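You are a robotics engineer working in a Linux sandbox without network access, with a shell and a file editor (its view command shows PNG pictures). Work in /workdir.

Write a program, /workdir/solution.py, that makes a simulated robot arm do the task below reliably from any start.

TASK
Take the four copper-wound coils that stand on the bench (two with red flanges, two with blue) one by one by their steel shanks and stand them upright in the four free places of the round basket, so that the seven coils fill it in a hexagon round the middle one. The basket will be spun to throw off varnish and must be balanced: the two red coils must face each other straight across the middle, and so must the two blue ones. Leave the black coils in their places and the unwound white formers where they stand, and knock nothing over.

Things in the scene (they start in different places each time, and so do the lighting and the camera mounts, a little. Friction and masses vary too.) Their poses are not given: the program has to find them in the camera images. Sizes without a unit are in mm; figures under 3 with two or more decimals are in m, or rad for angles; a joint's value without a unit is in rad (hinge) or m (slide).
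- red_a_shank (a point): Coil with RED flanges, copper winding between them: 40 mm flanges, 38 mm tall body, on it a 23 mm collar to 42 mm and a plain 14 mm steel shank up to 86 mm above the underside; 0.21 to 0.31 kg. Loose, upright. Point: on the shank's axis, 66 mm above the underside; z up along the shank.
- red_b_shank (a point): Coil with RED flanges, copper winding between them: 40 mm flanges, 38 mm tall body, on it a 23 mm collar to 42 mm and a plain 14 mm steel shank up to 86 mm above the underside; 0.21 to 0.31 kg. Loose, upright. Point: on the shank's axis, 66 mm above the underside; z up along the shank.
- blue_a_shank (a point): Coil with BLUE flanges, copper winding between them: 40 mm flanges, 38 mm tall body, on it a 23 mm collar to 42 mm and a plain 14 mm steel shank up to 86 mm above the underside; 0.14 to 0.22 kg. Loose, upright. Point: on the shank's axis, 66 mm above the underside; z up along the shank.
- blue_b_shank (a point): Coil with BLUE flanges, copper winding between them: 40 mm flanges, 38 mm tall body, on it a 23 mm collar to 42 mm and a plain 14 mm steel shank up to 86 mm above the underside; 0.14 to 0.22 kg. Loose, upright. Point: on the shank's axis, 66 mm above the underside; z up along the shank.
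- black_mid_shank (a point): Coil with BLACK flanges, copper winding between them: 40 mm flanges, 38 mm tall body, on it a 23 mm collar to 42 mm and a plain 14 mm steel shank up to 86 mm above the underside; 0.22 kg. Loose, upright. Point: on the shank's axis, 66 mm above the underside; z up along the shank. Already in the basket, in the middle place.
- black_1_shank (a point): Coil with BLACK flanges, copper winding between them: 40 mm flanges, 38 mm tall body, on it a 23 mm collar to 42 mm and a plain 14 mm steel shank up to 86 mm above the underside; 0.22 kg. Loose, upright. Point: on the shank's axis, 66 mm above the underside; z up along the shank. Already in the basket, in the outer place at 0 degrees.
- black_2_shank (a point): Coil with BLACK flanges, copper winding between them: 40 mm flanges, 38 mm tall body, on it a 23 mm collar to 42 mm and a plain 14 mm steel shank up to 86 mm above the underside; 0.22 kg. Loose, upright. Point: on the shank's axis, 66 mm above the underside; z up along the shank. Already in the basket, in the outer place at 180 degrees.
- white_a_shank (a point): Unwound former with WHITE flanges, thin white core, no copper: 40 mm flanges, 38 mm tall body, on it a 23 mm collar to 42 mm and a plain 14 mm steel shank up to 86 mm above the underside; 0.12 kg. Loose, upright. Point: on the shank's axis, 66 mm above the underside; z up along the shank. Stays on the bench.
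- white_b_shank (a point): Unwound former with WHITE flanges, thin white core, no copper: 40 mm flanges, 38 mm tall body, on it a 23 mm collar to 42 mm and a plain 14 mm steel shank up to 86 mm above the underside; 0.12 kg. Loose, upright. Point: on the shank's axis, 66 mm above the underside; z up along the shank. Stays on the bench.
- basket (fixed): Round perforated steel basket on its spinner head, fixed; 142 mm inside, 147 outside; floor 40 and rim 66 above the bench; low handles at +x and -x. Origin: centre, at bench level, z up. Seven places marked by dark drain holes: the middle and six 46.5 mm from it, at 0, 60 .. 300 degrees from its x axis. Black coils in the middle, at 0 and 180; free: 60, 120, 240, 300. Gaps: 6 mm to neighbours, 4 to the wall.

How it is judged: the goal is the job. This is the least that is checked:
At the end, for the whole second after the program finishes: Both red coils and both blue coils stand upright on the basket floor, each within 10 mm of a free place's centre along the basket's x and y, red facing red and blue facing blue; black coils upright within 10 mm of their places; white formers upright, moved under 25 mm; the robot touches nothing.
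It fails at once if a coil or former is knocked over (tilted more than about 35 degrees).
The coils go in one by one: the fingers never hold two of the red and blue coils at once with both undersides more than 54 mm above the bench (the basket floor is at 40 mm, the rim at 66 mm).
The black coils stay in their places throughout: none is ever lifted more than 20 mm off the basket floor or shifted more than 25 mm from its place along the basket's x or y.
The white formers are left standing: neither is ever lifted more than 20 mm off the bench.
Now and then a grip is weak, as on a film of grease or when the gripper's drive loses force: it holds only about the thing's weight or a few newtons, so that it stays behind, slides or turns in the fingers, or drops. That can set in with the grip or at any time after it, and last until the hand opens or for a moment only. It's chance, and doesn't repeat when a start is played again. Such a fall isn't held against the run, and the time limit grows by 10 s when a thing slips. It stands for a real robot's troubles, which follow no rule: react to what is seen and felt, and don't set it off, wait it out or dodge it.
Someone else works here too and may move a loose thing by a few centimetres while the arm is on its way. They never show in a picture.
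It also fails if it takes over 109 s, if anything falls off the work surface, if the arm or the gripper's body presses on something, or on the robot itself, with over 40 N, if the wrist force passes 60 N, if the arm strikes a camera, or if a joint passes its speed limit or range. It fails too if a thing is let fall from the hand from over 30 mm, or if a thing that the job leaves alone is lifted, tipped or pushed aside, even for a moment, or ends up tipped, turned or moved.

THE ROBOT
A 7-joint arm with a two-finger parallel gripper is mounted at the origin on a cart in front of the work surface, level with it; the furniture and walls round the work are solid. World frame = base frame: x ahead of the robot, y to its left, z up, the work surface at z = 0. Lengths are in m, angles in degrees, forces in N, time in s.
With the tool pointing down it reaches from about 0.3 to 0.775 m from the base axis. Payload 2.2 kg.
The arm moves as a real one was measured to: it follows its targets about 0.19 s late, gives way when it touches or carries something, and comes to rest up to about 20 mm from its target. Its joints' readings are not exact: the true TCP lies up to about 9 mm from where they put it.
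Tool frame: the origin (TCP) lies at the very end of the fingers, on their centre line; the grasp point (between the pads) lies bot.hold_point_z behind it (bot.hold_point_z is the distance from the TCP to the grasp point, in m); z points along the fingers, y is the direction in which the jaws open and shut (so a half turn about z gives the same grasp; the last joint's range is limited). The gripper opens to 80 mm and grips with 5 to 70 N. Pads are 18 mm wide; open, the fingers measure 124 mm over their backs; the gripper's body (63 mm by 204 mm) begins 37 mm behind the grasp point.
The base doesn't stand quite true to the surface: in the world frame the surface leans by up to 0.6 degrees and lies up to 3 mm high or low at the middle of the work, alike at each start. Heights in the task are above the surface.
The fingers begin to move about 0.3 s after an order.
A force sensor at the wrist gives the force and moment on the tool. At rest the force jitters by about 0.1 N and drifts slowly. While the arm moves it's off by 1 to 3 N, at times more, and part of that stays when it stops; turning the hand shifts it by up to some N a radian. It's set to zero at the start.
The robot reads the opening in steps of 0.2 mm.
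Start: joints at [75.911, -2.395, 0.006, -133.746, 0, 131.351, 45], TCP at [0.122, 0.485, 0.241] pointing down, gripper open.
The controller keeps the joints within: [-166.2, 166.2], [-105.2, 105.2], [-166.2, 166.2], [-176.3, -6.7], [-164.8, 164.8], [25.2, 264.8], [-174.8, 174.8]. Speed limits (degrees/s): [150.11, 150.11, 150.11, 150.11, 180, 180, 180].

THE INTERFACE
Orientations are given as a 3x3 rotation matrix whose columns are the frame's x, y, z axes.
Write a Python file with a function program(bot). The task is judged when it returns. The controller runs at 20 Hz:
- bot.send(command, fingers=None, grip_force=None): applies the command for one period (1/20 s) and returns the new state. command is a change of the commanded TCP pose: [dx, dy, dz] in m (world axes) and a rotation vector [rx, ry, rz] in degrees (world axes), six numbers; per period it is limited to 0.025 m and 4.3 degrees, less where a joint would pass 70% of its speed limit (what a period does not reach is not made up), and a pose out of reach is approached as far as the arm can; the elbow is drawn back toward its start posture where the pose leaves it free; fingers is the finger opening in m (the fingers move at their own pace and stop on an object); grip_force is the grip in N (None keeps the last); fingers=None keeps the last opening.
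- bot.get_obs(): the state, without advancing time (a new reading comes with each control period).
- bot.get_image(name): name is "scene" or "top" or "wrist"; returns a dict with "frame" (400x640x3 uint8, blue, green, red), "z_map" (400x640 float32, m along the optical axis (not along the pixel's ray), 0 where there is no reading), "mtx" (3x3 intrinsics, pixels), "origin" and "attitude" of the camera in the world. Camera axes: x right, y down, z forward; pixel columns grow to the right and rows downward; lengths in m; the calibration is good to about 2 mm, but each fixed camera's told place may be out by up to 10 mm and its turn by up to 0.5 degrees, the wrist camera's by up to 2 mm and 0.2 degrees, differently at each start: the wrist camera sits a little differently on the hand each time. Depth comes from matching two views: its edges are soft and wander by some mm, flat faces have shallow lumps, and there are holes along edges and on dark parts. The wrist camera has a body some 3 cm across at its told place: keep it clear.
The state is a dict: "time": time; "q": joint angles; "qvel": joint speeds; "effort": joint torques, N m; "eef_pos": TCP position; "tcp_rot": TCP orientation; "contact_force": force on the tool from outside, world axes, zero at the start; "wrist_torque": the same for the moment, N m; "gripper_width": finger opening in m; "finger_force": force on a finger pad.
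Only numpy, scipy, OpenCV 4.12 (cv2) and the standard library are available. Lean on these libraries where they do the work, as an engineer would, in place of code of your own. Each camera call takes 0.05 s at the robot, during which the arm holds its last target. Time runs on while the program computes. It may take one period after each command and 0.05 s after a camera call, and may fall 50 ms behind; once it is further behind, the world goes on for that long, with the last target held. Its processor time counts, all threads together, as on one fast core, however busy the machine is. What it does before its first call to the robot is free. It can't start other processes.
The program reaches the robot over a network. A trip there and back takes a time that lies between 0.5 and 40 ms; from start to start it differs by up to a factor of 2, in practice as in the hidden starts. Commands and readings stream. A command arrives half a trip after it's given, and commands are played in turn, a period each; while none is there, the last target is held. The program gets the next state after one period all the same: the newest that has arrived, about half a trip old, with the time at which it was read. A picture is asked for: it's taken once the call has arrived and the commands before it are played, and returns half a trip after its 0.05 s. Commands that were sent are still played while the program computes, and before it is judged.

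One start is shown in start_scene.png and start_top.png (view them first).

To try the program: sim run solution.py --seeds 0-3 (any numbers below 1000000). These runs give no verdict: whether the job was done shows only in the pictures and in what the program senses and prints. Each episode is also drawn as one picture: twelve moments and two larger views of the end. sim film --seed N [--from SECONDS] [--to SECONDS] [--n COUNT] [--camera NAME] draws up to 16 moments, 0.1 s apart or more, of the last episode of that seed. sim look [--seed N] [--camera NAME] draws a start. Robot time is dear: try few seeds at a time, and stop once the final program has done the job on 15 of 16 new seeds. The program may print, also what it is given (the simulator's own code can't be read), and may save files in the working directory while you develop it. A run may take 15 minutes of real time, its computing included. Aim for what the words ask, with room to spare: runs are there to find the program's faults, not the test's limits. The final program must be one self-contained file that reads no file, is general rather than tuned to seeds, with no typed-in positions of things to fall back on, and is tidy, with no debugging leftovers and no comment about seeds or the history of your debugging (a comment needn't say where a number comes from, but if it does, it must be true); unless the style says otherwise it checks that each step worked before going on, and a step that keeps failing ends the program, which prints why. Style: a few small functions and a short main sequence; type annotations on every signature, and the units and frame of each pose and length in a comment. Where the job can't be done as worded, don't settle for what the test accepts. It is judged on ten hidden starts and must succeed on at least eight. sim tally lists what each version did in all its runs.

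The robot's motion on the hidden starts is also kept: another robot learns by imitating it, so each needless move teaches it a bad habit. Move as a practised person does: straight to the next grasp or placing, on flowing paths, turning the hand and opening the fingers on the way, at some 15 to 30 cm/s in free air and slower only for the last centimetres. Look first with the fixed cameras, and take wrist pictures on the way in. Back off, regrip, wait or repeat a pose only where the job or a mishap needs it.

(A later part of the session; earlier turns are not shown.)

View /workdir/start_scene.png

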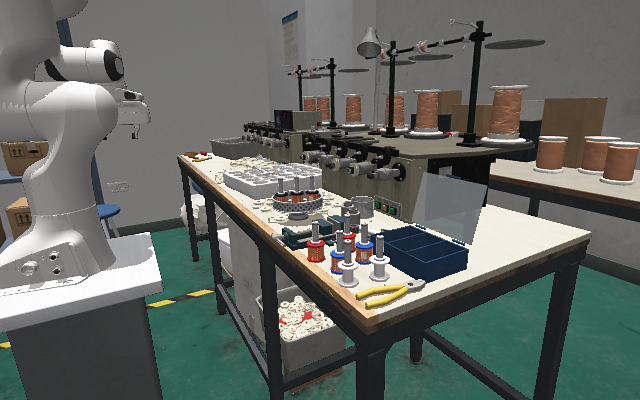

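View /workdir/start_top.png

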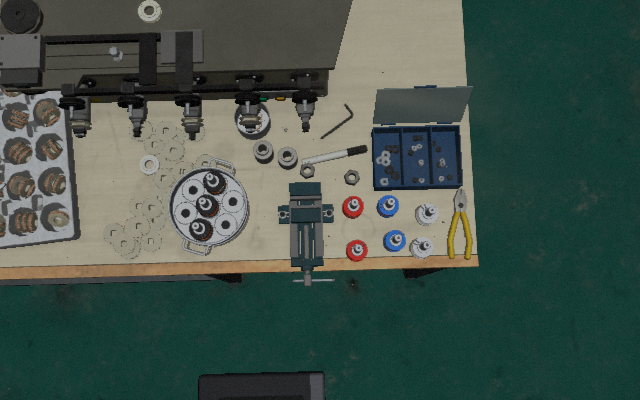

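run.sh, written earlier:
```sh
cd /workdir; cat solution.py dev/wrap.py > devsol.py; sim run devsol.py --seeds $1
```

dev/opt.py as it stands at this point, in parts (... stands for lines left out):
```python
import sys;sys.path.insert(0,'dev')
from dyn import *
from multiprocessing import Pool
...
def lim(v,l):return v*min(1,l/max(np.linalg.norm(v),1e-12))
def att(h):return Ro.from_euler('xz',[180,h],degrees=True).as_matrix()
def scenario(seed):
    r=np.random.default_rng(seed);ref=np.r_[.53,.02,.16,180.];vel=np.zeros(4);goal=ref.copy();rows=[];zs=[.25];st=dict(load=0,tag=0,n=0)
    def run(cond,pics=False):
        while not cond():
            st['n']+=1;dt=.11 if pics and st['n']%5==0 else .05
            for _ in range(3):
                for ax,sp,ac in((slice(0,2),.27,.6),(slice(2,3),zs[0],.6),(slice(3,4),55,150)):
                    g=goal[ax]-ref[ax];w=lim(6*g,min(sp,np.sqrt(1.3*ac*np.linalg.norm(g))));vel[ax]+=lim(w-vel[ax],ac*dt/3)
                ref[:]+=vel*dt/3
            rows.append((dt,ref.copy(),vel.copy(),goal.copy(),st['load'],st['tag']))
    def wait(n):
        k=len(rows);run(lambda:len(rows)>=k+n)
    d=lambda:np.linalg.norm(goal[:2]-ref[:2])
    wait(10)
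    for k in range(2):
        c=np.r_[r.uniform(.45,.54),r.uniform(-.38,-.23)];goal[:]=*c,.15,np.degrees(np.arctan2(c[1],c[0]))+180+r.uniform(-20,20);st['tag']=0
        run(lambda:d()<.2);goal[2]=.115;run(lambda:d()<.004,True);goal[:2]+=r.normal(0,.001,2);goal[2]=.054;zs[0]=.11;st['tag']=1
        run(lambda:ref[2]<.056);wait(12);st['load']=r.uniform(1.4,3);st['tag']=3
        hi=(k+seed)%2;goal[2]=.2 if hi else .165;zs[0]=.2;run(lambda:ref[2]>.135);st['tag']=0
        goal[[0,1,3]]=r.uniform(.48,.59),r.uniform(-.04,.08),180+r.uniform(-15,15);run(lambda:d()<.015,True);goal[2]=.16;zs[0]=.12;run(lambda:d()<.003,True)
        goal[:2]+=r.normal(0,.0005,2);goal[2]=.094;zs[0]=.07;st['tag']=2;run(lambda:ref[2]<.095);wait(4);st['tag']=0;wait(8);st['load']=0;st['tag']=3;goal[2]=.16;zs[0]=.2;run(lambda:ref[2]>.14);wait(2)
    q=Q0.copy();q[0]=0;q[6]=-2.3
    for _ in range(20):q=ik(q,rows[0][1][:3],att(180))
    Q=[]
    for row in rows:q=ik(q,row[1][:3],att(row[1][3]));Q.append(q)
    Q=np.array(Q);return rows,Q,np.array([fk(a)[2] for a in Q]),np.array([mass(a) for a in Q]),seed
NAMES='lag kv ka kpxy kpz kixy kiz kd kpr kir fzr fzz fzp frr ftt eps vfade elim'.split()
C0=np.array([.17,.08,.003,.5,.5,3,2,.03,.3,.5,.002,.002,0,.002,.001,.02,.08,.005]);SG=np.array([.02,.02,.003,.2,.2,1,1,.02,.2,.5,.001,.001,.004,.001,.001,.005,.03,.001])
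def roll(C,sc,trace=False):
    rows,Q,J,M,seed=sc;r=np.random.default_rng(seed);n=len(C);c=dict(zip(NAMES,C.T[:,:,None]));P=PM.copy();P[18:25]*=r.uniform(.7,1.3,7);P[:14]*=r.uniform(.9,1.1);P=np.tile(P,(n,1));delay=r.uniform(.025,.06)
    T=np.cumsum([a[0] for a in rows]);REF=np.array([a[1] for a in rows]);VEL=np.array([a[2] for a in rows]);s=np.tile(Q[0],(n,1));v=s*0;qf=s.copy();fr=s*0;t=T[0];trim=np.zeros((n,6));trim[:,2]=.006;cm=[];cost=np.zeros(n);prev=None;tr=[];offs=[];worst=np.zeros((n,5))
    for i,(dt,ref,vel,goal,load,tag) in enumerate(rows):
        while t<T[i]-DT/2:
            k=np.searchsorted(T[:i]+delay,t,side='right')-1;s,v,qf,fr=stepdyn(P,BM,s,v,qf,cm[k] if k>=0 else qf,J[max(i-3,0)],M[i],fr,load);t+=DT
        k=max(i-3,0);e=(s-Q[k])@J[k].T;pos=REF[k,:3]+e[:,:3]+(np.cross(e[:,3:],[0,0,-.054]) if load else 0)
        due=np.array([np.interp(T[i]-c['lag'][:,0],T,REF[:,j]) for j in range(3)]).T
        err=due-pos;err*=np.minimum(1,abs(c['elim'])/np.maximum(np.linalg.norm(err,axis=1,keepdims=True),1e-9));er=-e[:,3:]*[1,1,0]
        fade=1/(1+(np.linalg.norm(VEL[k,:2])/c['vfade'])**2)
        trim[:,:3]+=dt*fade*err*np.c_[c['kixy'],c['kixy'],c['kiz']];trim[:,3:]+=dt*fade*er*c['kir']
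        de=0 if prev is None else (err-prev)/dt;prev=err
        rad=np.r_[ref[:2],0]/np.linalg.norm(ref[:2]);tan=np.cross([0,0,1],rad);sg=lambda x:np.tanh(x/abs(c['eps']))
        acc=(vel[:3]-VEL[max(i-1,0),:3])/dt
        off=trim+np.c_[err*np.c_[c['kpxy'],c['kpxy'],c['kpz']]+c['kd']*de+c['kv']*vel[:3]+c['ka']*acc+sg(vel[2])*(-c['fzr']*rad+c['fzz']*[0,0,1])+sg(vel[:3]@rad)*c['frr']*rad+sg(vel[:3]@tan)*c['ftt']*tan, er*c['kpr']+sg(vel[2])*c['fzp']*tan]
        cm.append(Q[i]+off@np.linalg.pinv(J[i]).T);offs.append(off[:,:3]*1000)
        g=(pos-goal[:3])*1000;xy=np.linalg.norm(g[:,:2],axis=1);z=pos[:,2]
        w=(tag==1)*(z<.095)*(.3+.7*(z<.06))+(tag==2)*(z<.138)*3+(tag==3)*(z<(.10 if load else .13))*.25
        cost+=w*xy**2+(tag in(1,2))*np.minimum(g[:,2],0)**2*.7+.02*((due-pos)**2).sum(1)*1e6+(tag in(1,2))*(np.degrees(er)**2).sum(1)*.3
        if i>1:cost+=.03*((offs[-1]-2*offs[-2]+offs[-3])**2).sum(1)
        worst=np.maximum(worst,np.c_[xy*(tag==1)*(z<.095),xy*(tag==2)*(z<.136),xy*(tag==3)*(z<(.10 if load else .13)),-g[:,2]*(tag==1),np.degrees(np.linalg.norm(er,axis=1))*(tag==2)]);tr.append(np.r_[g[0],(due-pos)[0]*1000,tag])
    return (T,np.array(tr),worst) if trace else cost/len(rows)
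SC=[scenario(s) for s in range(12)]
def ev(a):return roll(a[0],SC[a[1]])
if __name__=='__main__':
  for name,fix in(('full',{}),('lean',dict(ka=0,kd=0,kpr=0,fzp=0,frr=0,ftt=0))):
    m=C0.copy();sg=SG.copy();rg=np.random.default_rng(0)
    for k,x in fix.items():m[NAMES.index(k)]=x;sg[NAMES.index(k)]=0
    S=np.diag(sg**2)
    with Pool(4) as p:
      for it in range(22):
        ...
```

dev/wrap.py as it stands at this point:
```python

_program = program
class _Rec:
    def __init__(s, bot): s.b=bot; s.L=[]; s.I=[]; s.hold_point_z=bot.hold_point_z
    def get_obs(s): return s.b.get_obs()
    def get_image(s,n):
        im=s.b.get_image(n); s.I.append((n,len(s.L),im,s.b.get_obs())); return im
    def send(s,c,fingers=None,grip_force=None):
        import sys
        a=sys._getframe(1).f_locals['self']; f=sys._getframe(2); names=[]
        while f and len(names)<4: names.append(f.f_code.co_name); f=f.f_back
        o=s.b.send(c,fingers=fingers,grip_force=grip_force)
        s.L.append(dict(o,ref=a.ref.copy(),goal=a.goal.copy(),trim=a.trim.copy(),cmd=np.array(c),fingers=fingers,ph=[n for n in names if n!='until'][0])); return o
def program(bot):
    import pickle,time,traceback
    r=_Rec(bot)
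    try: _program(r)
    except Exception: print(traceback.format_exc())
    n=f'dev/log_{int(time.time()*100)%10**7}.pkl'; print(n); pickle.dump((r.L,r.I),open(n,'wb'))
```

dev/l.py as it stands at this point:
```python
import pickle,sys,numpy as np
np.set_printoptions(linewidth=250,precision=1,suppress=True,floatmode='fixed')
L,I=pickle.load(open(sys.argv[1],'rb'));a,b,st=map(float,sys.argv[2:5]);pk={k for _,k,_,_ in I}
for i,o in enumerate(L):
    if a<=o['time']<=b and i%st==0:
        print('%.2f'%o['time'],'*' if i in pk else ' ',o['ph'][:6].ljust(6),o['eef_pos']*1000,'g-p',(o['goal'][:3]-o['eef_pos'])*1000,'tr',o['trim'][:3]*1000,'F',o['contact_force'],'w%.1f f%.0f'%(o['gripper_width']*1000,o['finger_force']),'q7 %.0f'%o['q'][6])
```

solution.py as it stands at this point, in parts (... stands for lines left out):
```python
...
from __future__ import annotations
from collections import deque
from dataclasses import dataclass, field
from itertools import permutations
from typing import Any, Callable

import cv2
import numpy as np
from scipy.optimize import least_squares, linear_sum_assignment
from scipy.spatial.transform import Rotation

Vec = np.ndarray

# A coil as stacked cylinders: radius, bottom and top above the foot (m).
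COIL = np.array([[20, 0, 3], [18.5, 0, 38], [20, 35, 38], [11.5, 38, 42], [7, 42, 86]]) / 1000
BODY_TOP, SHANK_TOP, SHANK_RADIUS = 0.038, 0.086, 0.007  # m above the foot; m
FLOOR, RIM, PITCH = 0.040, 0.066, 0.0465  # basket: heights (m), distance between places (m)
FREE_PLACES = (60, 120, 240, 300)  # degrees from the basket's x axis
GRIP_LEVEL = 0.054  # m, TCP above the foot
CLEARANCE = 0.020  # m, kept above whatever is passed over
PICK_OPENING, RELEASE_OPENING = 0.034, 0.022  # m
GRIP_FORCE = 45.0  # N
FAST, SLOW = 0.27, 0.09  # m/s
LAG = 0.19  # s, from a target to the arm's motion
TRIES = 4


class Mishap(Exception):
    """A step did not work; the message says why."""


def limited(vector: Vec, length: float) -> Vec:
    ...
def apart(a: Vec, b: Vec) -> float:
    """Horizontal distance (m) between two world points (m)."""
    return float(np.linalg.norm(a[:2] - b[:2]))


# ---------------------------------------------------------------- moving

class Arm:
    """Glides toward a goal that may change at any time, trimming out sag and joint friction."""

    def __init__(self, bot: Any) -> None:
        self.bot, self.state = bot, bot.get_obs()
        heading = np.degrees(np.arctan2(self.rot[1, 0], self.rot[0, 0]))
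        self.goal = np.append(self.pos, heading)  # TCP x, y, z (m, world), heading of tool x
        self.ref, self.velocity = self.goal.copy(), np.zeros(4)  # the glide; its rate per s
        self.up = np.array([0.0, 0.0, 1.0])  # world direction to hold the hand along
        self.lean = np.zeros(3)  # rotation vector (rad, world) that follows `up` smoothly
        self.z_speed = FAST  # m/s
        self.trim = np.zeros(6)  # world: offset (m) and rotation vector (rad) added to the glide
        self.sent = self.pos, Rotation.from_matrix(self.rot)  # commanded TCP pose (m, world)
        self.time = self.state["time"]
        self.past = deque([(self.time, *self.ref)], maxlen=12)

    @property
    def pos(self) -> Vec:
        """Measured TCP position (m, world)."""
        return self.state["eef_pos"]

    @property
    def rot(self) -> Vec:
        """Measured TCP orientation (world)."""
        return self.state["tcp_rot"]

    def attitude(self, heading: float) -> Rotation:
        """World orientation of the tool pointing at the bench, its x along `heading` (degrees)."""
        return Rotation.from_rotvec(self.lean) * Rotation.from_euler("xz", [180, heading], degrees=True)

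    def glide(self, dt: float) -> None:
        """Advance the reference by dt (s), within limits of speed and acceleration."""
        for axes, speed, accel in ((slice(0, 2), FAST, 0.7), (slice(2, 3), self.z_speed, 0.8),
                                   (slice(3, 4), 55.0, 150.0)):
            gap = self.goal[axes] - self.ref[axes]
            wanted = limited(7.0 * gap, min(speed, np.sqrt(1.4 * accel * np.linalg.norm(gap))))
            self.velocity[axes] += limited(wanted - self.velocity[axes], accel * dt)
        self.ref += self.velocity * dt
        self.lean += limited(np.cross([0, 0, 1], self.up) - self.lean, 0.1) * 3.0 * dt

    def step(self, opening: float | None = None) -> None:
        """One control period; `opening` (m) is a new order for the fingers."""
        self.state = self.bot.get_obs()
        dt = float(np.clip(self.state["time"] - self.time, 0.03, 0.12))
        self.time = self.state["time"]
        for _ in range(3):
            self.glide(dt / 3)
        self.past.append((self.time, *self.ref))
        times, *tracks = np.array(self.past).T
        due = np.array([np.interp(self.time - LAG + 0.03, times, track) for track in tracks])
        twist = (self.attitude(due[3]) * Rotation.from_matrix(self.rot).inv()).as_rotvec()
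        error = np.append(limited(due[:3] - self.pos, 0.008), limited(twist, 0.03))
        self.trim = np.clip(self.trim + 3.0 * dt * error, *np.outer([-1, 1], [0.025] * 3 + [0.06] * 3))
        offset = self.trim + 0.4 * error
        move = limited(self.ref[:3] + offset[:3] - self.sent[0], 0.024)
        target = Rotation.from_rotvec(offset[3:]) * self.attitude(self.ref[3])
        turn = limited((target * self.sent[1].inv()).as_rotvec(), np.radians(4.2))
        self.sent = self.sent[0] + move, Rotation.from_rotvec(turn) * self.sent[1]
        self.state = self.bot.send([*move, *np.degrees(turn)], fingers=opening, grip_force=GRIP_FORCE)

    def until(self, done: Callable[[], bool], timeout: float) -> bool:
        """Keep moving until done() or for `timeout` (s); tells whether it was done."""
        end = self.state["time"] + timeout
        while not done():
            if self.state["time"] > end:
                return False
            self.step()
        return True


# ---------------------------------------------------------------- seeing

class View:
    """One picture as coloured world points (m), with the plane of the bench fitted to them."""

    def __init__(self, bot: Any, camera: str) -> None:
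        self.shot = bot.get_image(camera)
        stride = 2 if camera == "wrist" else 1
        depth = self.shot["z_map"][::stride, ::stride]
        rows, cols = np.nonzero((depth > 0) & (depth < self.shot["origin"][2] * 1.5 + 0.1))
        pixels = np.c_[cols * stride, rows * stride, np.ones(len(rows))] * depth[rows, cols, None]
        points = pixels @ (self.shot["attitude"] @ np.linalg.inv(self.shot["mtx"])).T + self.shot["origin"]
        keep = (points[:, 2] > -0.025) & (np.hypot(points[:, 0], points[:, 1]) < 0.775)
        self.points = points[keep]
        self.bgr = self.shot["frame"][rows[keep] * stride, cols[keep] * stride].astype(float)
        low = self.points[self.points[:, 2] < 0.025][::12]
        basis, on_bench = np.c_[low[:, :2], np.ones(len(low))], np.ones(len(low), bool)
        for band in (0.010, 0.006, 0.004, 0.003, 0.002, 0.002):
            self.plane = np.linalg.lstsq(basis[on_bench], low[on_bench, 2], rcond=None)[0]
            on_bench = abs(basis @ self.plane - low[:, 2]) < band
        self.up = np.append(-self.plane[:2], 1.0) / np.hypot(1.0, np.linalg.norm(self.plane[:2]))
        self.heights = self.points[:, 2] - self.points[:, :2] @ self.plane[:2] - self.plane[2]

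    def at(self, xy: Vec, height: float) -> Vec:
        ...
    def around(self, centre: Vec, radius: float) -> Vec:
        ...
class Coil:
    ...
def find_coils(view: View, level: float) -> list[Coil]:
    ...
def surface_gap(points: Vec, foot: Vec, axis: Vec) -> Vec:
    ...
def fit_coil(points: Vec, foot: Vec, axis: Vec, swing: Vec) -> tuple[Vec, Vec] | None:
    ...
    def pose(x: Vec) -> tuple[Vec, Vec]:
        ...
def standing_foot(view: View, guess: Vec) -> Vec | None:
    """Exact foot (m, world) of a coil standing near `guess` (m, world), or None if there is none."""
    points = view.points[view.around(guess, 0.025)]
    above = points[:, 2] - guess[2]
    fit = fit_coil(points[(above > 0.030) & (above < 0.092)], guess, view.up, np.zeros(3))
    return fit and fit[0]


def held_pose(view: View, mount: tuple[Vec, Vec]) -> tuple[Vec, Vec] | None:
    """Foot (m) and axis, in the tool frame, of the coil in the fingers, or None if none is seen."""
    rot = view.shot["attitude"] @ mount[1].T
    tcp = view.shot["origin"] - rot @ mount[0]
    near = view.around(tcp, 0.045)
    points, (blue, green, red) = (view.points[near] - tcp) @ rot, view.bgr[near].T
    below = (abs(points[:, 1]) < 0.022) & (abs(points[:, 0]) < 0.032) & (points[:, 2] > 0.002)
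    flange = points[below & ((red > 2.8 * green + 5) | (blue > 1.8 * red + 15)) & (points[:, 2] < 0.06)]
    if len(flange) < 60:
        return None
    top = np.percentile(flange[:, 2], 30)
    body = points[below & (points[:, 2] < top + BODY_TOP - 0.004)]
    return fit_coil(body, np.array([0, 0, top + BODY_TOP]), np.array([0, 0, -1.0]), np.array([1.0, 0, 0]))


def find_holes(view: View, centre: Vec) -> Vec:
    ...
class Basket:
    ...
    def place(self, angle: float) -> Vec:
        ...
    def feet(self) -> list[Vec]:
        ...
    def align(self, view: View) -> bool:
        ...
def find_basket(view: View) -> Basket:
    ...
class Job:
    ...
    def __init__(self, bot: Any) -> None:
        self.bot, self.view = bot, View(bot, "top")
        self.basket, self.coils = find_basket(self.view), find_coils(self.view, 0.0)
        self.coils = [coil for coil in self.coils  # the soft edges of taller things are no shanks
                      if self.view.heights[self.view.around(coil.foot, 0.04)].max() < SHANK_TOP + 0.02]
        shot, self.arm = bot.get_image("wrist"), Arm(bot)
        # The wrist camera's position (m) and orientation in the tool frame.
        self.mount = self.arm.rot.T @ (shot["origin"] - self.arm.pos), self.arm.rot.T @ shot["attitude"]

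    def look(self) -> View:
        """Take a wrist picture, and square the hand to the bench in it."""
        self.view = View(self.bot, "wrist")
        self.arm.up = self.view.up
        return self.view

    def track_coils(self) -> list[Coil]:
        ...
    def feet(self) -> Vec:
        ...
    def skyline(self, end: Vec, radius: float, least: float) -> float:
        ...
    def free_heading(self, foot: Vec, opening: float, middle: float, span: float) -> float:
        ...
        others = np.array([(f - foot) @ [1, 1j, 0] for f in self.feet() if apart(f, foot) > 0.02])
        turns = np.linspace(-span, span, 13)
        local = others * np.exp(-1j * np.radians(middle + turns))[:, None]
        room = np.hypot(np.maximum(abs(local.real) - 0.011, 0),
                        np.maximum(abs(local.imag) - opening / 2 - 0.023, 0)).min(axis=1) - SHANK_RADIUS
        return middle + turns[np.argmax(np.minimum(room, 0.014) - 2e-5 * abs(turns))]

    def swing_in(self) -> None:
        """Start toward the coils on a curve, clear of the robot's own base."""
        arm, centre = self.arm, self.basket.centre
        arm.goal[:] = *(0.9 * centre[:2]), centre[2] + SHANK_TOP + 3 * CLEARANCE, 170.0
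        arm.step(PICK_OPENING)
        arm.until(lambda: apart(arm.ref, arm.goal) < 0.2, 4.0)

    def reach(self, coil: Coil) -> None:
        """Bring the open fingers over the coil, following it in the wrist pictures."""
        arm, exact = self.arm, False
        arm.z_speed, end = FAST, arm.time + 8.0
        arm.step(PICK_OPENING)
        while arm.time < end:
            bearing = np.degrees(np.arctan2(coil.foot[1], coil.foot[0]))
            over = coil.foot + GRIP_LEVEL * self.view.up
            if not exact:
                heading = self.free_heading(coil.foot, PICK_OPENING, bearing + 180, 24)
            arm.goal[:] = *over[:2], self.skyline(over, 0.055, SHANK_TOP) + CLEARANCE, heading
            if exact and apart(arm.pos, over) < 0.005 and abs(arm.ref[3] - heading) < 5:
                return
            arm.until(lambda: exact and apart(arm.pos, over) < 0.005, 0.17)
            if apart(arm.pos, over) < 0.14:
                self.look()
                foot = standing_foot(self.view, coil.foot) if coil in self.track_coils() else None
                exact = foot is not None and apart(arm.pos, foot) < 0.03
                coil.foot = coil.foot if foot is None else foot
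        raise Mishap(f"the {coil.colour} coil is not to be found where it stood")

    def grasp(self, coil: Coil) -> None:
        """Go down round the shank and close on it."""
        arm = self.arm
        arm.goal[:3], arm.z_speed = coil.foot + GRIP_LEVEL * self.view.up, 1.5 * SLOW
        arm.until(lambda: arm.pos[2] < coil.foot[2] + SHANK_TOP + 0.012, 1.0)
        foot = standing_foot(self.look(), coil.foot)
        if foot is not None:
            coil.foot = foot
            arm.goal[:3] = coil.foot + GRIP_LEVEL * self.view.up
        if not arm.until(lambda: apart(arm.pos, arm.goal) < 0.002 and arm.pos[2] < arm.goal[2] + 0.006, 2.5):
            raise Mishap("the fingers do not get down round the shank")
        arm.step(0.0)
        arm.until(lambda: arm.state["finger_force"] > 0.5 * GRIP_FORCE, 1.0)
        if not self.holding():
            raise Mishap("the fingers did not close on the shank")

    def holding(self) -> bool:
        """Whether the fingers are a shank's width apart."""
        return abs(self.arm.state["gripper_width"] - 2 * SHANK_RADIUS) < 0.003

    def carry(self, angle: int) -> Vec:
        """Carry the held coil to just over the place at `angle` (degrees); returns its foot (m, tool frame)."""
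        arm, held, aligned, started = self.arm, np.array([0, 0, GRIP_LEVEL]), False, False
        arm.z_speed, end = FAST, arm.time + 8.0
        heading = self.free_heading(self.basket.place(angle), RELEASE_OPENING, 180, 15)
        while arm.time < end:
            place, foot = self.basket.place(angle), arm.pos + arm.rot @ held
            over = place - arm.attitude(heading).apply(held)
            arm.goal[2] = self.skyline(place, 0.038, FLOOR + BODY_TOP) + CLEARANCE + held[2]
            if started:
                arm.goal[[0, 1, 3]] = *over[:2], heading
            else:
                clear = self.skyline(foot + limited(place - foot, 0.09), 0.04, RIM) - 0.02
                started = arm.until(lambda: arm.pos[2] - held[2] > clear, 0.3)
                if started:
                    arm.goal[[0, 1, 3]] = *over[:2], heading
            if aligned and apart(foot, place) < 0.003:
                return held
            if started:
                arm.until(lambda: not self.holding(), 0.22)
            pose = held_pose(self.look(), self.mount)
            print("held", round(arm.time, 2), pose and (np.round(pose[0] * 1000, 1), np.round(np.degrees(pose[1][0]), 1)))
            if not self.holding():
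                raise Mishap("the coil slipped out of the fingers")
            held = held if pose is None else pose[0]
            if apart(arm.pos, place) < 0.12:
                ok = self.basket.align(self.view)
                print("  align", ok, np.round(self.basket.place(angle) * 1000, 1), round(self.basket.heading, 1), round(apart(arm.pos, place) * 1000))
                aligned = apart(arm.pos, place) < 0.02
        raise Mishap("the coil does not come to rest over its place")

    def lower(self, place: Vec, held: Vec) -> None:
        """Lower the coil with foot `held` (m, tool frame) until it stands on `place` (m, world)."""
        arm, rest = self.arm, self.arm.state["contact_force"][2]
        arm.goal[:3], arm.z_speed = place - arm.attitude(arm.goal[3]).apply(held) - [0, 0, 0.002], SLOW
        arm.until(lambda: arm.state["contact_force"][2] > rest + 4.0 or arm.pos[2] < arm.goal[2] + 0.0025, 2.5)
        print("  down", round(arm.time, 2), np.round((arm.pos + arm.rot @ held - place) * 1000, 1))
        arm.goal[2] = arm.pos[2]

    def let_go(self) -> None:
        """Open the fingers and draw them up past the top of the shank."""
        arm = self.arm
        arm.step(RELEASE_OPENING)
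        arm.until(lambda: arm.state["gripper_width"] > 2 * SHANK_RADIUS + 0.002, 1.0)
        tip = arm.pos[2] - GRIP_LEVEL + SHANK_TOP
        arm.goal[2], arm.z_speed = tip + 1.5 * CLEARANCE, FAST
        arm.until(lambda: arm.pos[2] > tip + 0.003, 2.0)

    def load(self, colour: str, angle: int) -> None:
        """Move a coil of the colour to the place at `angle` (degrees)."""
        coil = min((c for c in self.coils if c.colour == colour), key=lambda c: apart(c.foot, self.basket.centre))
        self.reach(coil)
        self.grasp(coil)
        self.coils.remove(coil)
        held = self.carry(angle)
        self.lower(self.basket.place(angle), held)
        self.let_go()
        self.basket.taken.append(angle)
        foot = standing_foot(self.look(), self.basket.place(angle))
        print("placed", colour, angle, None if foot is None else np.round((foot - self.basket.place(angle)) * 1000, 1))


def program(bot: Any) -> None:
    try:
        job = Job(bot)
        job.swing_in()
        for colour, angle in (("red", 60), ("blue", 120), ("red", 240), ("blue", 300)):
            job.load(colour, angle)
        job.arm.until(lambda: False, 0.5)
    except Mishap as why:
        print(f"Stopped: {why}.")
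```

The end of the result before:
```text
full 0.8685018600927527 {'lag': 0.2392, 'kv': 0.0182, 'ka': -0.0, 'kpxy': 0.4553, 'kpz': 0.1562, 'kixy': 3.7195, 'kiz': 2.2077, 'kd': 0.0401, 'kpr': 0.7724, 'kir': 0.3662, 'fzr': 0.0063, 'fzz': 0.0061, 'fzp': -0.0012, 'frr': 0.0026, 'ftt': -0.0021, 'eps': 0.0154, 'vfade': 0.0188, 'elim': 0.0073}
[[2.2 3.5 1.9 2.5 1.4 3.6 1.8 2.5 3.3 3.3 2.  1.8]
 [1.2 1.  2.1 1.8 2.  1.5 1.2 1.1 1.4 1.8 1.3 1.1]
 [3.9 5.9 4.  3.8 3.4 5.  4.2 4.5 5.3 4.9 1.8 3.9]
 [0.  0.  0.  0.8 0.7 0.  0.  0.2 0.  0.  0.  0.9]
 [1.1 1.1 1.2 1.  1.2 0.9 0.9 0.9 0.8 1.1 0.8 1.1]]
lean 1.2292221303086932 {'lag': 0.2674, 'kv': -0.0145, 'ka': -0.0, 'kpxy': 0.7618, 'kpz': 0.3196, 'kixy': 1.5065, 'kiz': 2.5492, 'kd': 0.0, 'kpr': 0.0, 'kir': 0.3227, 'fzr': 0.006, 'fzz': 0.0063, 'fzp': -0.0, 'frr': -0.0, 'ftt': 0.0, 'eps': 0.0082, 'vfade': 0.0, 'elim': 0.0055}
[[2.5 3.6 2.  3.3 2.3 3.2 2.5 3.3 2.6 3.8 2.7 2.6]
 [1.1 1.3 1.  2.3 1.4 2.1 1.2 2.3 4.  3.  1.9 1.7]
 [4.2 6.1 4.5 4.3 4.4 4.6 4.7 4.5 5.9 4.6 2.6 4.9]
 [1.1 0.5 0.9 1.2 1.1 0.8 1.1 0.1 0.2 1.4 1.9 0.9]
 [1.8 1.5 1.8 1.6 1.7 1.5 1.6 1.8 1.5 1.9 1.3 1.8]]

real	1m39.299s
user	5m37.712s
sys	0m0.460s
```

```bash
cd /workdir; python3 - <<'E'
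s=open('dev/opt.py').read()
s=s.replace("fzr fzz fzp frr ftt","fzr fzz fzp frr fup").replace("+sg(vel[:3]@tan)*c['ftt']*tan","-np.maximum(sg(vel[2]),0)*c['fup']*rad")
s=s.replace("C0=np.array([.17,.08,.003,.5,.5,3,2,.03,.3,.5,.002,.002,0,.002,.001,.02,.08,.005])","C0=np.array([.24,.01,0,.45,.2,3.5,2.2,.04,.7,.4,.006,.006,0,.002,.0,.015,.03,.007])")
s=s.replace("(('full',{}),('lean',dict(ka=0,kd=0,kpr=0,fzp=0,frr=0,ftt=0)))","(('a',dict(ka=0,kv=0,fzp=0)),('b',dict(ka=0,kv=0,fzp=0,frr=0,fup=0)))").replace("*.25\n","*.4\n")
open('dev/opt.py','w').write(s)
E
OMP_NUM_THREADS=1 OPENBLAS_NUM_THREADS=1 python3 dev/opt.py
python3 - <<'E'
import sys;sys.path.insert(0,'dev')
from opt import *
T,tr,w=roll(np.load('dev/c_b.npy')[None],SC[1],True)
plot([(T,[tr[:,j],tr[:,3+j],tr[:,6]],10) for j in range(3)],'dev/a.png',H=300)
E
```

View /workdir/dev/a.png

```text
a 1.576261641997202 {'lag': 0.2535, 'kv': 0.0, 'ka': -0.0, 'kpxy': 0.6129, 'kpz': 0.1158, 'kixy': 2.9301, 'kiz': 2.6459, 'kd': 0.0276, 'kpr': 0.7554, 'kir': 0.5968, 'fzr': 0.0067, 'fzz': 0.0057, 'fzp': -0.0, 'frr': 0.0041, 'fup': -0.0002, 'eps': 0.0101, 'vfade': 0.0022, 'elim': 0.0067}
[[2.1 4.5 1.9 2.9 2.  3.1 2.4 2.3 2.5 3.4 2.2 1.9]
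 [1.7 1.6 1.  2.  1.1 1.1 0.9 1.  2.1 1.3 1.9 1.8]
 [3.7 6.3 3.8 3.5 3.4 3.7 3.5 4.7 4.5 4.3 2.6 4.4]
 [0.2 0.  0.  1.  0.8 0.  0.3 0.1 0.  0.  0.  1. ]
 [1.1 1.  1.  0.8 1.1 0.8 0.8 0.8 0.8 1.  0.7 1. ]]
b 0.9690929067196451 {'lag': 0.256, 'kv': -0.0, 'ka': 0.0, 'kpxy': 0.5086, 'kpz': 0.072, 'kixy': 3.4623, 'kiz': 2.3644, 'kd': 0.0373, 'kpr': 0.7872, 'kir': 0.9796, 'fzr': 0.0064, 'fzz': 0.0058, 'fzp': 0.0, 'frr': 0.0, 'fup': -0.0, 'eps': 0.009, 'vfade': 0.0086, 'elim': 0.0076}
[[2.2 4.5 2.1 2.9 2.  3.8 2.5 2.8 3.3 3.7 2.1 2.2]
 [1.7 1.2 1.7 1.6 1.2 1.7 2.  1.2 2.7 2.3 1.6 1.5]
 [3.8 5.6 3.8 3.2 3.4 4.7 3.7 4.5 5.  4.9 2.5 4.3]
 [0.2 0.1 0.  1.3 1.1 0.  0.2 0.6 0.  0.  0.  1.4]
 [0.9 1.  1.  0.7 1.  0.6 0.7 0.8 0.6 0.9 0.6 0.8]]
```

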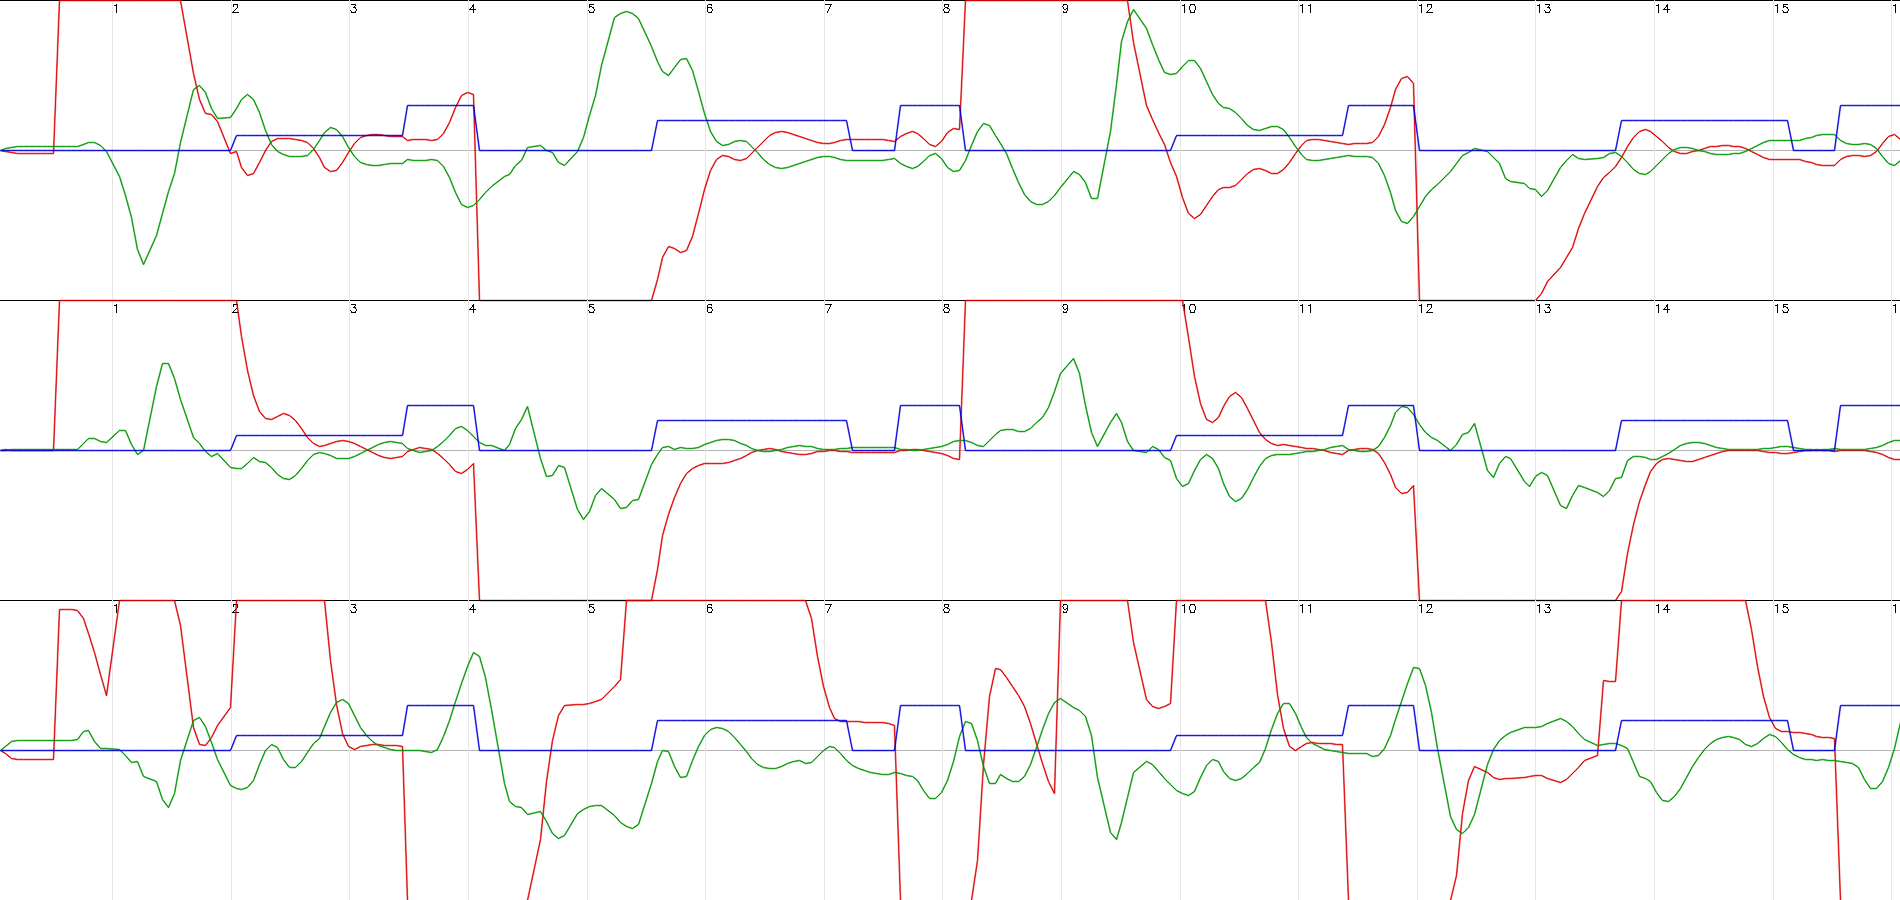

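```bash
cd /workdir; python3 - <<'E'
s=open('solution.py').read()
a=s.index('class Arm:');b=s.index('    def until(')
s=s[:a]+'''class Arm:
    """Glides toward a goal that may change at any time, trimming out sag and joint friction."""

    def __init__(self, bot: Any) -> None:
        self.bot, self.state = bot, bot.get_obs()
        heading = np.degrees(np.arctan2(self.rot[1, 0], self.rot[0, 0]))
        self.goal = np.append(self.pos, heading)  # TCP x, y, z (m, world), heading of tool x
        self.ref, self.velocity = self.goal.copy(), np.zeros(4)  # the glide; its rate per s
        self.z_speed = FAST  # m/s
        self.up = np.array([0.0, 0.0, 1.0])  # world direction to hold the hand along
        self.lean = np.zeros(3)  # rotation vector (rad, world) that follows `up` smoothly
        self.tip = np.zeros(3)  # the point to keep on course (m, tool frame)
        self.error, self.trim = np.zeros((2, 6))  # world: offset (m) and rotation vector (rad)
        self.sent = self.pos, Rotation.from_matrix(self.rot)  # commanded TCP pose (m, world)
        self.time = self.state["time"]
        self.past = deque([(self.time, *self.ref)], maxlen=12)

    @property
    def pos(self) -> Vec:
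        """Measured TCP position (m, world)."""
        return self.state["eef_pos"]

    @property
    def rot(self) -> Vec:
        """Measured TCP orientation (world)."""
        return self.state["tcp_rot"]

    @property
    def tip_pos(self) -> Vec:
        """Measured position of the tip (m, world)."""
        return self.pos + self.rot @ self.tip

    def attitude(self, heading: float) -> Rotation:
        """World orientation of the tool pointing at the bench, its x along `heading` (degrees)."""
        return Rotation.from_rotvec(self.lean) * Rotation.from_euler("xz", [180, heading], degrees=True)

    def aim(self, point: Vec, heading: float, z_speed: float) -> None:
        """Send the tip toward `point` (m, world) at `heading` (degrees), at most `z_speed` (m/s) in z."""
        self.goal = np.append(point - self.attitude(heading).apply(self.tip), heading)
        self.z_speed = z_speed

    def glide(self, dt: float) -> None:
        """Advance the reference by dt (s), within limits of speed and acceleration."""
        for axes, speed, accel in ((slice(0, 2), FAST, 0.6), (slice(2, 3), self.z_speed, 0.6),
                                   (slice(3, 4), 55.0, 150.0)):
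            gap = self.goal[axes] - self.ref[axes]
            wanted = limited(6.0 * gap, min(speed, np.sqrt(1.3 * accel * np.linalg.norm(gap))))
            self.velocity[axes] += limited(wanted - self.velocity[axes], accel * dt)
        self.ref += self.velocity * dt
        self.lean += limited(np.cross([0, 0, 1], self.up) - self.lean, 0.1) * 3.0 * dt

    def correction(self, dt: float) -> Vec:
        """Offset (m) and rotation vector (rad), world, that keep the arm on the glide; dt in s."""
        times, *tracks = np.array(self.past).T
        due = np.array([np.interp(self.time - LAG, times, track) for track in tracks])
        attitude, last = self.attitude(due[3]), self.error
        twist = (attitude * Rotation.from_matrix(self.rot).inv()).as_rotvec()
        self.error = np.append(limited(due[:3] + attitude.apply(self.tip) - self.tip_pos, 0.007),
                               limited(twist, 0.03))
        calm = 1 / (1 + (apart(due, self.ref) / LAG / 0.025) ** 2)  # no winding up under way
        self.trim = np.clip(self.trim + calm * dt * INTEGRAL * self.error, -TRIM_LIMIT, TRIM_LIMIT)
        # Joint friction holds the hand back, and swings it outward as it rises, inward as it sinks.
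        outward = np.array([*self.ref[:2], 0, 0, 0, 0]) / np.linalg.norm(self.ref[:2])
        rising, extending = np.tanh(np.array([self.velocity[2], self.velocity[:2] @ outward[:2]]) / 0.012)
        friction = (0.003 * extending - 0.0064 * rising) * outward + [0, 0, 0.0058 * rising, 0, 0, 0]
        return self.trim + friction + PROPORTIONAL * self.error + DERIVATIVE * (self.error - last) / dt

    def step(self, opening: float | None = None) -> None:
        """One control period; `opening` (m) is a new order for the fingers."""
        self.state = self.bot.get_obs()
        dt = float(np.clip(self.state["time"] - self.time, 0.03, 0.12))
        self.time = self.state["time"]
        for _ in range(3):
            self.glide(dt / 3)
        self.past.append((self.time, *self.ref))
        offset = self.correction(dt)
        move = limited(self.ref[:3] + offset[:3] - self.sent[0], 0.024)
        target = Rotation.from_rotvec(offset[3:]) * self.attitude(self.ref[3])
        turn = limited((target * self.sent[1].inv()).as_rotvec(), np.radians(4.2))
        self.sent = self.sent[0] + move, Rotation.from_rotvec(turn) * self.sent[1]
        self.state = self.bot.send([*move, *np.degrees(turn)], fingers=opening, grip_force=GRIP_FORCE)

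'''+s[b:]
s=s.replace('''FAST, SLOW = 0.27, 0.09  # m/s
LAG = 0.19  # s, from a target to the arm's motion
TRIES = 4
''','''FAST, BRISK, SLOW = 0.27, 0.18, 0.075  # m/s
TRIES = 4

# Tracking gains, for x, y, z and the three turns (world).
LAG = 0.25  # s, by which the arm trails the glide
PROPORTIONAL = np.array([0.5, 0.5, 0.1, 0.75, 0.75, 0.3])
INTEGRAL = np.array([3.4, 3.4, 2.4, 0.7, 0.7, 0.7])  # 1/s
DERIVATIVE = np.array([0.035, 0.035, 0.035, 0, 0, 0])  # s
TRIM_LIMIT = np.array([0.025, 0.025, 0.025, 0.04, 0.04, 0.04])  # m, rad
''')
s=s.replace('''    def __init__(self, bot: Any, camera: str) -> None:
        self.shot = bot.get_image(camera)
        stride = 2 if camera == "wrist" else 1
''','''    def __init__(self, shot: dict, mount: Pose | None = None) -> None:
        """`mount` is the camera's pose in the tool frame (m) if it rides on the hand."""
        self.shot, stride = shot, 2 if mount else 1
''').replace('''        self.points = points[keep]
''','''        if mount:
            rot = shot["attitude"] @ mount[1].T
            self.tool = shot["origin"] - rot @ mount[0], rot  # TCP pose (m, world)
            x, y, z = ((points - self.tool[0]) @ rot).T
            keep &= (z > 0.005) | (abs(x) > 0.02) | (abs(y) < 0.011)  # not the fingers
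        self.points = points[keep]
''').replace("Vec = np.ndarray\n","Vec = np.ndarray\nPose = tuple[Vec, Vec]  # position (m) and rotation matrix\n")
s=s.replace('''def held_pose(view: View, mount: tuple[Vec, Vec])''','def held_pose(view: View)').replace('''    rot = view.shot["attitude"] @ mount[1].T
    tcp = view.shot["origin"] - rot @ mount[0]
''','''    tcp, rot = view.tool
''')
s=s.replace('View(bot, "top")','View(bot.get_image("top"))').replace('View(self.bot, "wrist")','View(self.bot.get_image("wrist"), self.mount)')
a=s.index('    def swing_in(')
s=s[:a]+'''    def swing_in(self) -> None:
        """Start toward the coils on a curve, clear of the robot's own base."""
        arm = self.arm
        arm.aim(self.view.at(0.9 * self.basket.centre, FLOOR + SHANK_TOP + 2 * CLEARANCE), 175.0, SLOW)
        arm.step(PICK_OPENING)
        arm.until(lambda: apart(arm.ref, arm.goal) < 0.2, 4.0)

    def reach(self, coil: Coil) -> None:
        """Bring the open fingers over the coil, following it in the wrist pictures."""
        arm, exact, end = self.arm, False, self.arm.time + 7.0
        while arm.time < end:
            over = coil.foot + GRIP_LEVEL * arm.up
            if apart(arm.pos, over) > 0.03 or not exact:
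                bearing = np.degrees(np.arctan2(over[1], over[0]))
                heading = self.free_heading(coil.foot, PICK_OPENING, bearing + 180, 24)
            elif apart(arm.pos, over) < 0.008 and abs(arm.ref[3] - heading) < 5:
                return
            level = self.skyline(over, 0.06, SHANK_TOP + 0.01) + CLEARANCE
            arm.aim(np.append(over[:2], level), heading, SLOW * 1.3)
            arm.step(PICK_OPENING)
            arm.until(lambda: apart(arm.pos, over) < 0.008, 0.17)
            if apart(arm.pos, over) < 0.16:
                self.look()
                foot = standing_foot(self.view, coil.foot) if coil in self.track_coils() else None
                exact = foot is not None and apart(arm.pos, foot) < 0.03
                coil.foot = coil.foot if foot is None else foot
        raise Mishap(f"the {coil.colour} coil is not to be found where it stood")

    def grasp(self, coil: Coil) -> None:
        """Go down round the shank and close on it."""
        arm = self.arm
        arm.aim(coil.foot + GRIP_LEVEL * arm.up, arm.goal[3], 1.5 * SLOW)
        arm.until(lambda: arm.pos[2] < coil.foot[2] + SHANK_TOP + 0.02, 1.0)
        foot = standing_foot(self.look(), coil.foot)
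        if foot is None:
            raise Mishap(f"the {coil.colour} coil is no longer under the hand")
        coil.foot = foot
        arm.aim(foot + GRIP_LEVEL * arm.up, arm.goal[3], 1.5 * SLOW)
        if not arm.until(lambda: apart(arm.pos, arm.goal) < 0.0025 and arm.pos[2] < arm.goal[2] + 0.01, 2.5):
            raise Mishap("the fingers do not get down round the shank")
        arm.step(0.0)
        arm.until(lambda: arm.state["finger_force"] > 2.0, 1.0)
        if not self.holding():
            raise Mishap("the fingers did not close on the shank")
        arm.tip = arm.rot.T @ (foot - arm.pos) * [1, 0, 1]

    def holding(self) -> bool:
        """Whether the fingers are a shank's width apart."""
        return abs(self.arm.state["gripper_width"] - 2 * SHANK_RADIUS) < 0.003

    def watch_grip(self) -> None:
        """Look how the coil sits in the fingers, and take its foot as the arm's tip."""
        pose = held_pose(self.look())
        self.log.append((round(self.arm.time, 2), pose and np.round([*pose[0] * 1000, np.degrees(pose[1][0])], 1).tolist()))
        if not self.holding():
            raise Mishap("the coil slipped out of the fingers")
        if pose:
            self.arm.tip = pose[0]

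    def lift(self, place: Vec) -> None:
        """Raise the coil until the way toward `place` (m, world) is open."""
        arm, start = self.arm, self.arm.tip_pos
        arm.aim(np.append(start[:2], self.skyline(place, 0.038, SHANK_TOP) + CLEARANCE), arm.goal[3], BRISK)
        arm.until(lambda: arm.tip_pos[2] > start[2] + 0.008, 1.0)
        self.watch_grip()
        clear = self.skyline(start + limited(place - start, 0.09), 0.04, RIM) - 0.035
        if not arm.until(lambda: arm.tip_pos[2] > clear, 1.5):
            raise Mishap("the coil does not come up")

    def carry(self, angle: int) -> None:
        """Carry the coil to just over the place at `angle` (degrees), sighting the drain holes."""
        arm, sighted, end = self.arm, False, self.arm.time + 7.0
        heading = self.free_heading(self.basket.place(angle), RELEASE_OPENING, 180, 15)
        while arm.time < end:
            place = self.basket.place(angle)
            if sighted and apart(arm.tip_pos, place) < 0.004:
                return
            level = self.skyline(place, 0.036, SHANK_TOP) + CLEARANCE
            arm.aim(np.append(place[:2], level), heading, BRISK if level > arm.tip_pos[2] else 1.5 * SLOW)
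            arm.step()
            arm.until(lambda: not self.holding() or apart(arm.tip_pos, place) < 0.004, 0.17)
            self.watch_grip()
            if apart(arm.tip_pos, place) < 0.1:
                ok = self.basket.align(self.view)
                self.log.append((ok, round(apart(arm.tip_pos, place) * 1000), np.round(self.basket.place(angle) * 1000, 1).tolist()))
                sighted = apart(arm.tip_pos, place) < 0.02
        raise Mishap("the coil does not come to rest over its place")

    def lower(self, place: Vec) -> None:
        """Lower the coil until it stands on `place` (m, world)."""
        arm, rest = self.arm, self.arm.state["contact_force"][2]
        arm.aim(place - [0, 0, 0.003], arm.goal[3], SLOW)
        arm.until(lambda: arm.state["contact_force"][2] > rest + 5.0 or arm.tip_pos[2] < place[2] + 0.002, 3.0)
        print("  down", round(arm.time, 2), np.round((arm.tip_pos - place) * 1000, 1))
        if arm.tip_pos[2] > place[2] + 0.008:
            raise Mishap("the coil meets something on its way down")

    def let_go(self) -> None:
        """Open the fingers and draw them up past the top of the shank."""
        arm = self.arm
        arm.step(RELEASE_OPENING)
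        arm.until(lambda: arm.state["gripper_width"] > 2 * SHANK_RADIUS + 0.001, 1.0)
        top = arm.tip_pos[2] + SHANK_TOP
        arm.tip = np.zeros(3)
        arm.aim(np.append(arm.goal[:2], top + CLEARANCE), arm.goal[3], BRISK)
        arm.until(lambda: arm.pos[2] > top - 0.005, 2.0)

    def load(self, colour: str, angle: int) -> None:
        """Move a coil of the colour to the place at `angle` (degrees)."""
        coil = min((c for c in self.coils if c.colour == colour), key=lambda c: apart(c.foot, self.basket.centre))
        self.log = []
        try:
            self.reach(coil)
            self.grasp(coil)
            self.coils.remove(coil)
            self.lift(self.basket.place(angle))
            self.carry(angle)
            self.lower(self.basket.place(angle))
        finally:
            print(self.log)
        self.let_go()
        self.basket.taken.append(angle)
        foot = standing_foot(self.look(), self.basket.place(angle))
        print("placed", colour, angle, None if foot is None else np.round((foot - self.basket.place(angle)) * 1000, 1))


def program(bot: Any) -> None:
    try:
        job = Job(bot)
        job.swing_in()
        for colour, angle in (("red", 60), ("blue", 120), ("red", 240), ("blue", 300)):
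            job.load(colour, angle)
    except Mishap as why:
        print(f"Stopped: {why}.")
    job.arm.until(lambda: False, 1.0)
'''
open('solution.py','w').write(s)
w=open('dev/wrap.py').read()
w=w.replace("ref=a.ref.copy()","tip=a.tip_pos,ref=a.ref.copy()").replace("pickle.dump((r.L,r.I),open(n,'wb'))","""pickle.dump(r.L,open(n,'wb'))
    for k in range(0,len(r.I),35): pickle.dump(r.I[k:k+35],open(n+'.%03d'%k,'wb'))""")
open('dev/wrap.py','w').write(w)
E
cat > dev/l.py <<'E'
import pickle,sys,glob,numpy as np
np.set_printoptions(linewidth=250,precision=1,suppress=True,floatmode='fixed')
def pics(f): return sum((pickle.load(open(g,'rb')) for g in sorted(glob.glob(f+'.*'))),[])
def summ(f):
    L=pickle.load(open(f,'rb'));ph=[o['ph'] for o in L];cut=[0]+[i for i in range(1,len(L)) if ph[i]!=ph[i-1]]+[len(L)];out=[]
    for a,b in zip(cut,cut[1:]):
        S=L[a:b];e=S[-1];x='%s %.1f'%(ph[a],e['time']-S[0]['time']+.05)
        if ph[a]=='lower':
            d=[np.linalg.norm(o['tip'][:2]-(o['goal'][:2]+(o['tip']-o['eef_pos'])[:2]*0+(e['tip']-e['eef_pos'])[:2])) for o in S if o['tip'][2]<e['tip'][2]+.04];x+='(e%.1f F%.0f)'%(max(d)*1e3,max(o['contact_force'][2] for o in L[a:b+12]))
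        if ph[a]=='grasp': x+='(e%.1f z%.1f)'%(max([0]+[np.linalg.norm((o['eef_pos']-o['goal'][:3])[:2]) for o in S if o['eef_pos'][2]<o['goal'][2]+.034])*1e3,(e['eef_pos'][2]-e['goal'][2])*1e3)
        if ph[a]=='let_go': x+='(e%.1f)'%(max(np.linalg.norm((o['eef_pos']-o['goal'][:3])[:2]) for o in S)*1e3)
        out.append(('\n  ' if ph[a]=='reach' else '')+x)
    print(f,' '.join(out),'q7min %.0f'%min(o['q'][6] for o in L))
if __name__=='__main__':
  if len(sys.argv)<5 or not sys.argv[2][0].isdigit():
    for f in sys.argv[1:]: summ(f)
  else:
    L=pickle.load(open(sys.argv[1],'rb'));a,b,st=map(float,sys.argv[2:5])
    for i,o in enumerate(L):
      if a<=o['time']<=b and i%st==0:
        print('%.2f'%o['time'],o['ph'][:6].ljust(6),o['eef_pos']*1000,'g-p',(o['goal'][:3]-o['eef_pos'])*1000,'tipz %.0f'%(o['tip'][2]*1e3),'F',o['contact_force'],'w%.1f f%.0f'%(o['gripper_width']*1000,o['finger_force']))
E
df -h . | tail -1; bash dev/run.sh 0-1; python3 dev/l.py dev/log_*.pkl
```

```text
/dev/vda        252G  2.0G   80G   3% /
seed 0: ran (37.38 s)
  peaks (forces smoothed over 0.04 s; joint_speed as a share of its limit): {'wrist_N': 6.56, 'joint_speed': 0.52}
  printed:
      down 9.83 [-0.6  0.1  1. ]
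    [(6.08, [-0.5, 1.4, 52.4, 1.6]), (6.64, [-0.5, 1.3, 52.4, 1.8]), (6.95, [-0.5, 1.5, 52.4, 1.9]), (7.27, [-0.5, 1.3, 52.5, 1.7]), (7.58, [-0.6, 1.2, 52.4, 1.9]), (7.9, [-0.4, 1.3, 52.5, 1.7]), (True, 47, [585.6, 17.9, 42.3]), (8.22, [-0.6, 1.6, 52.4, 1.9]), (True, 5, [586.5, 18.1, 42.7]), (8.53, [-0.6, 1.4, 52.3, 2.0]), (True, 3, [586.3, 18.2, 42.7])]
    placed red 60 [-1.1 -0.5 -0.1]
      down 17.73 [-0.8 -0.   0.2]
    [(14.08, [-0.6, 1.2, 52.2, 1.2]), (14.5, [-0.6, 1.1, 52.2, 1.1]), (14.82, [-0.7, 1.2, 52.2, 1.3]), (15.13, [-0.7, 1.2, 52.2, 1.2]), (15.44, [-0.6, 1.4, 52.2, 1.2]), (True, 86, [545.7, 44.6, 42.5]), (15.75, [-0.6, 1.1, 52.1, 1.2]), (True, 21, [547.4, 44.4, 42.9]), (16.06, [-0.7, 1.3, 52.2, 1.4]), (True, 5, [547.8, 44.6, 43.1]), (16.17, [-0.5, 1.2, 52.3, 1.1]), (True, 4, [547.9, 44.6, 43.1]), (16.27, [-0.7, 1.3, 52.1, 1.4]), (True, 3, [547.9, 44.6, 43.1])]
    placed blue 120 [-1.3 -0.9 -1.2]
      down 26.27 [0.1 0.3 1.2]
    [(22.61, [0.1, 0.9, 52.9, 1.0]), (23.17, [0.2, 1.0, 53.0, 0.7]), (23.48, [0.0, 1.1, 52.9, 1.0]), (23.78, [0.1, 1.0, 52.9, 0.9]), (24.09, [0.1, 1.1, 52.9, 0.8]), (24.4, [0.1, 1.0, 52.9, 0.8]), (True, 77, [500.7, -22.2, 41.4]), (24.72, [0.3, 1.1, 52.9, 0.7]), (True, 16, [502.2, -21.8, 41.8]), (25.03, [0.1, 1.0, 53.0, 1.0]), (False, 4, [502.2, -21.8, 41.8]), (25.15, [0.2, 0.8, 52.9, 0.7]), (False, 3, [502.2, -21.8, 41.8])]
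    placed red 240 [ 0.  -0.5 -0.1]
      down 34.06 [-0.2  0.3  1.3]
    [(30.86, [0.5, 1.1, 53.5, 0.7]), (31.27, [0.5, 1.2, 53.5, 0.5]), (31.58, [0.6, 1.2, 53.5, 0.3]), (31.9, [0.3, 1.2, 53.3, 0.9]), (32.22, [0.4, 1.2, 53.4, 0.9]), (32.53, [0.8, 1.2, 53.3, 0.3]), (True, 38, [540.3, -48.4, 42.0]), (32.84, [0.8, 1.4, 53.4, 0.1]), (False, 4, [540.3, -48.4, 42.0]), (32.95, [0.5, 1.2, 53.5, 0.6]), (True, 3, [540.7, -48.0, 42.4])]
    placed blue 300 [-0.2 -0.7 -0.1]
    dev/log_2538327.pkl
seed 1: ran (11.34 s)
  peaks (forces smoothed over 0.04 s; joint_speed as a share of its limit): {'wrist_N': 27.55, 'joint_speed': 0.52}
  printed:
      down 8.93 [ 1.8  0.4 31.1]
    [(5.77, [-0.5, -0.5, 51.9, 1.8]), (6.17, [-0.6, -0.7, 51.9, 2.0]), (6.49, [-0.3, -0.7, 51.9, 1.5]), (6.81, [-0.5, -0.6, 51.8, 2.0]), (7.12, [-0.6, -0.5, 51.8, 1.9]), (7.43, [-0.5, -0.6, 51.8, 1.6]), (False, 45, [526.0, 104.1, 35.8]), (7.75, [-0.6, -0.6, 51.8, 1.7]), (False, 10, [526.0, 104.1, 35.8]), (8.02, [-0.5, -0.6, 51.9, 1.7]), (False, 4, [526.0, 104.1, 35.8])]
    Stopped: the coil meets something on its way down.
    dev/log_2533973.pkl
seed 0 drawn, picture: /workdir/pics/film_10_0.png
seed 1 drawn, picture: /workdir/pics/film_10_1.png
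2 run
dev/log_2533973.pkl swing_in 1.6 
  reach 2.4 grasp 1.3(e1.8 z-2.1) lift 0.5 carry 2.1 lower 0.9(e3.5 F32) program 1.1 q7min -144
dev/log_2538327.pkl swing_in 1.8 
  reach 2.5 grasp 1.3(e1.8 z-1.5) lift 0.7 carry 2.1 lower 1.3(e3.2 F0) let_go 1.0(e2.2) 
  reach 1.5 grasp 1.3(e2.0 z-1.7) lift 0.5 carry 2.0 lower 1.4(e2.5 F0) let_go 0.9(e1.3) 
  reach 2.1 grasp 1.3(e2.0 z-1.1) lift 0.7 carry 2.2 lower 1.1(e1.1 F20) let_go 0.9(e1.4) 
  reach 1.9 grasp 1.3(e2.0 z-0.6) lift 0.5 carry 1.9 lower 1.1(e0.9 F2) let_go 1.0(e2.6) program 0.9 q7min -150
```

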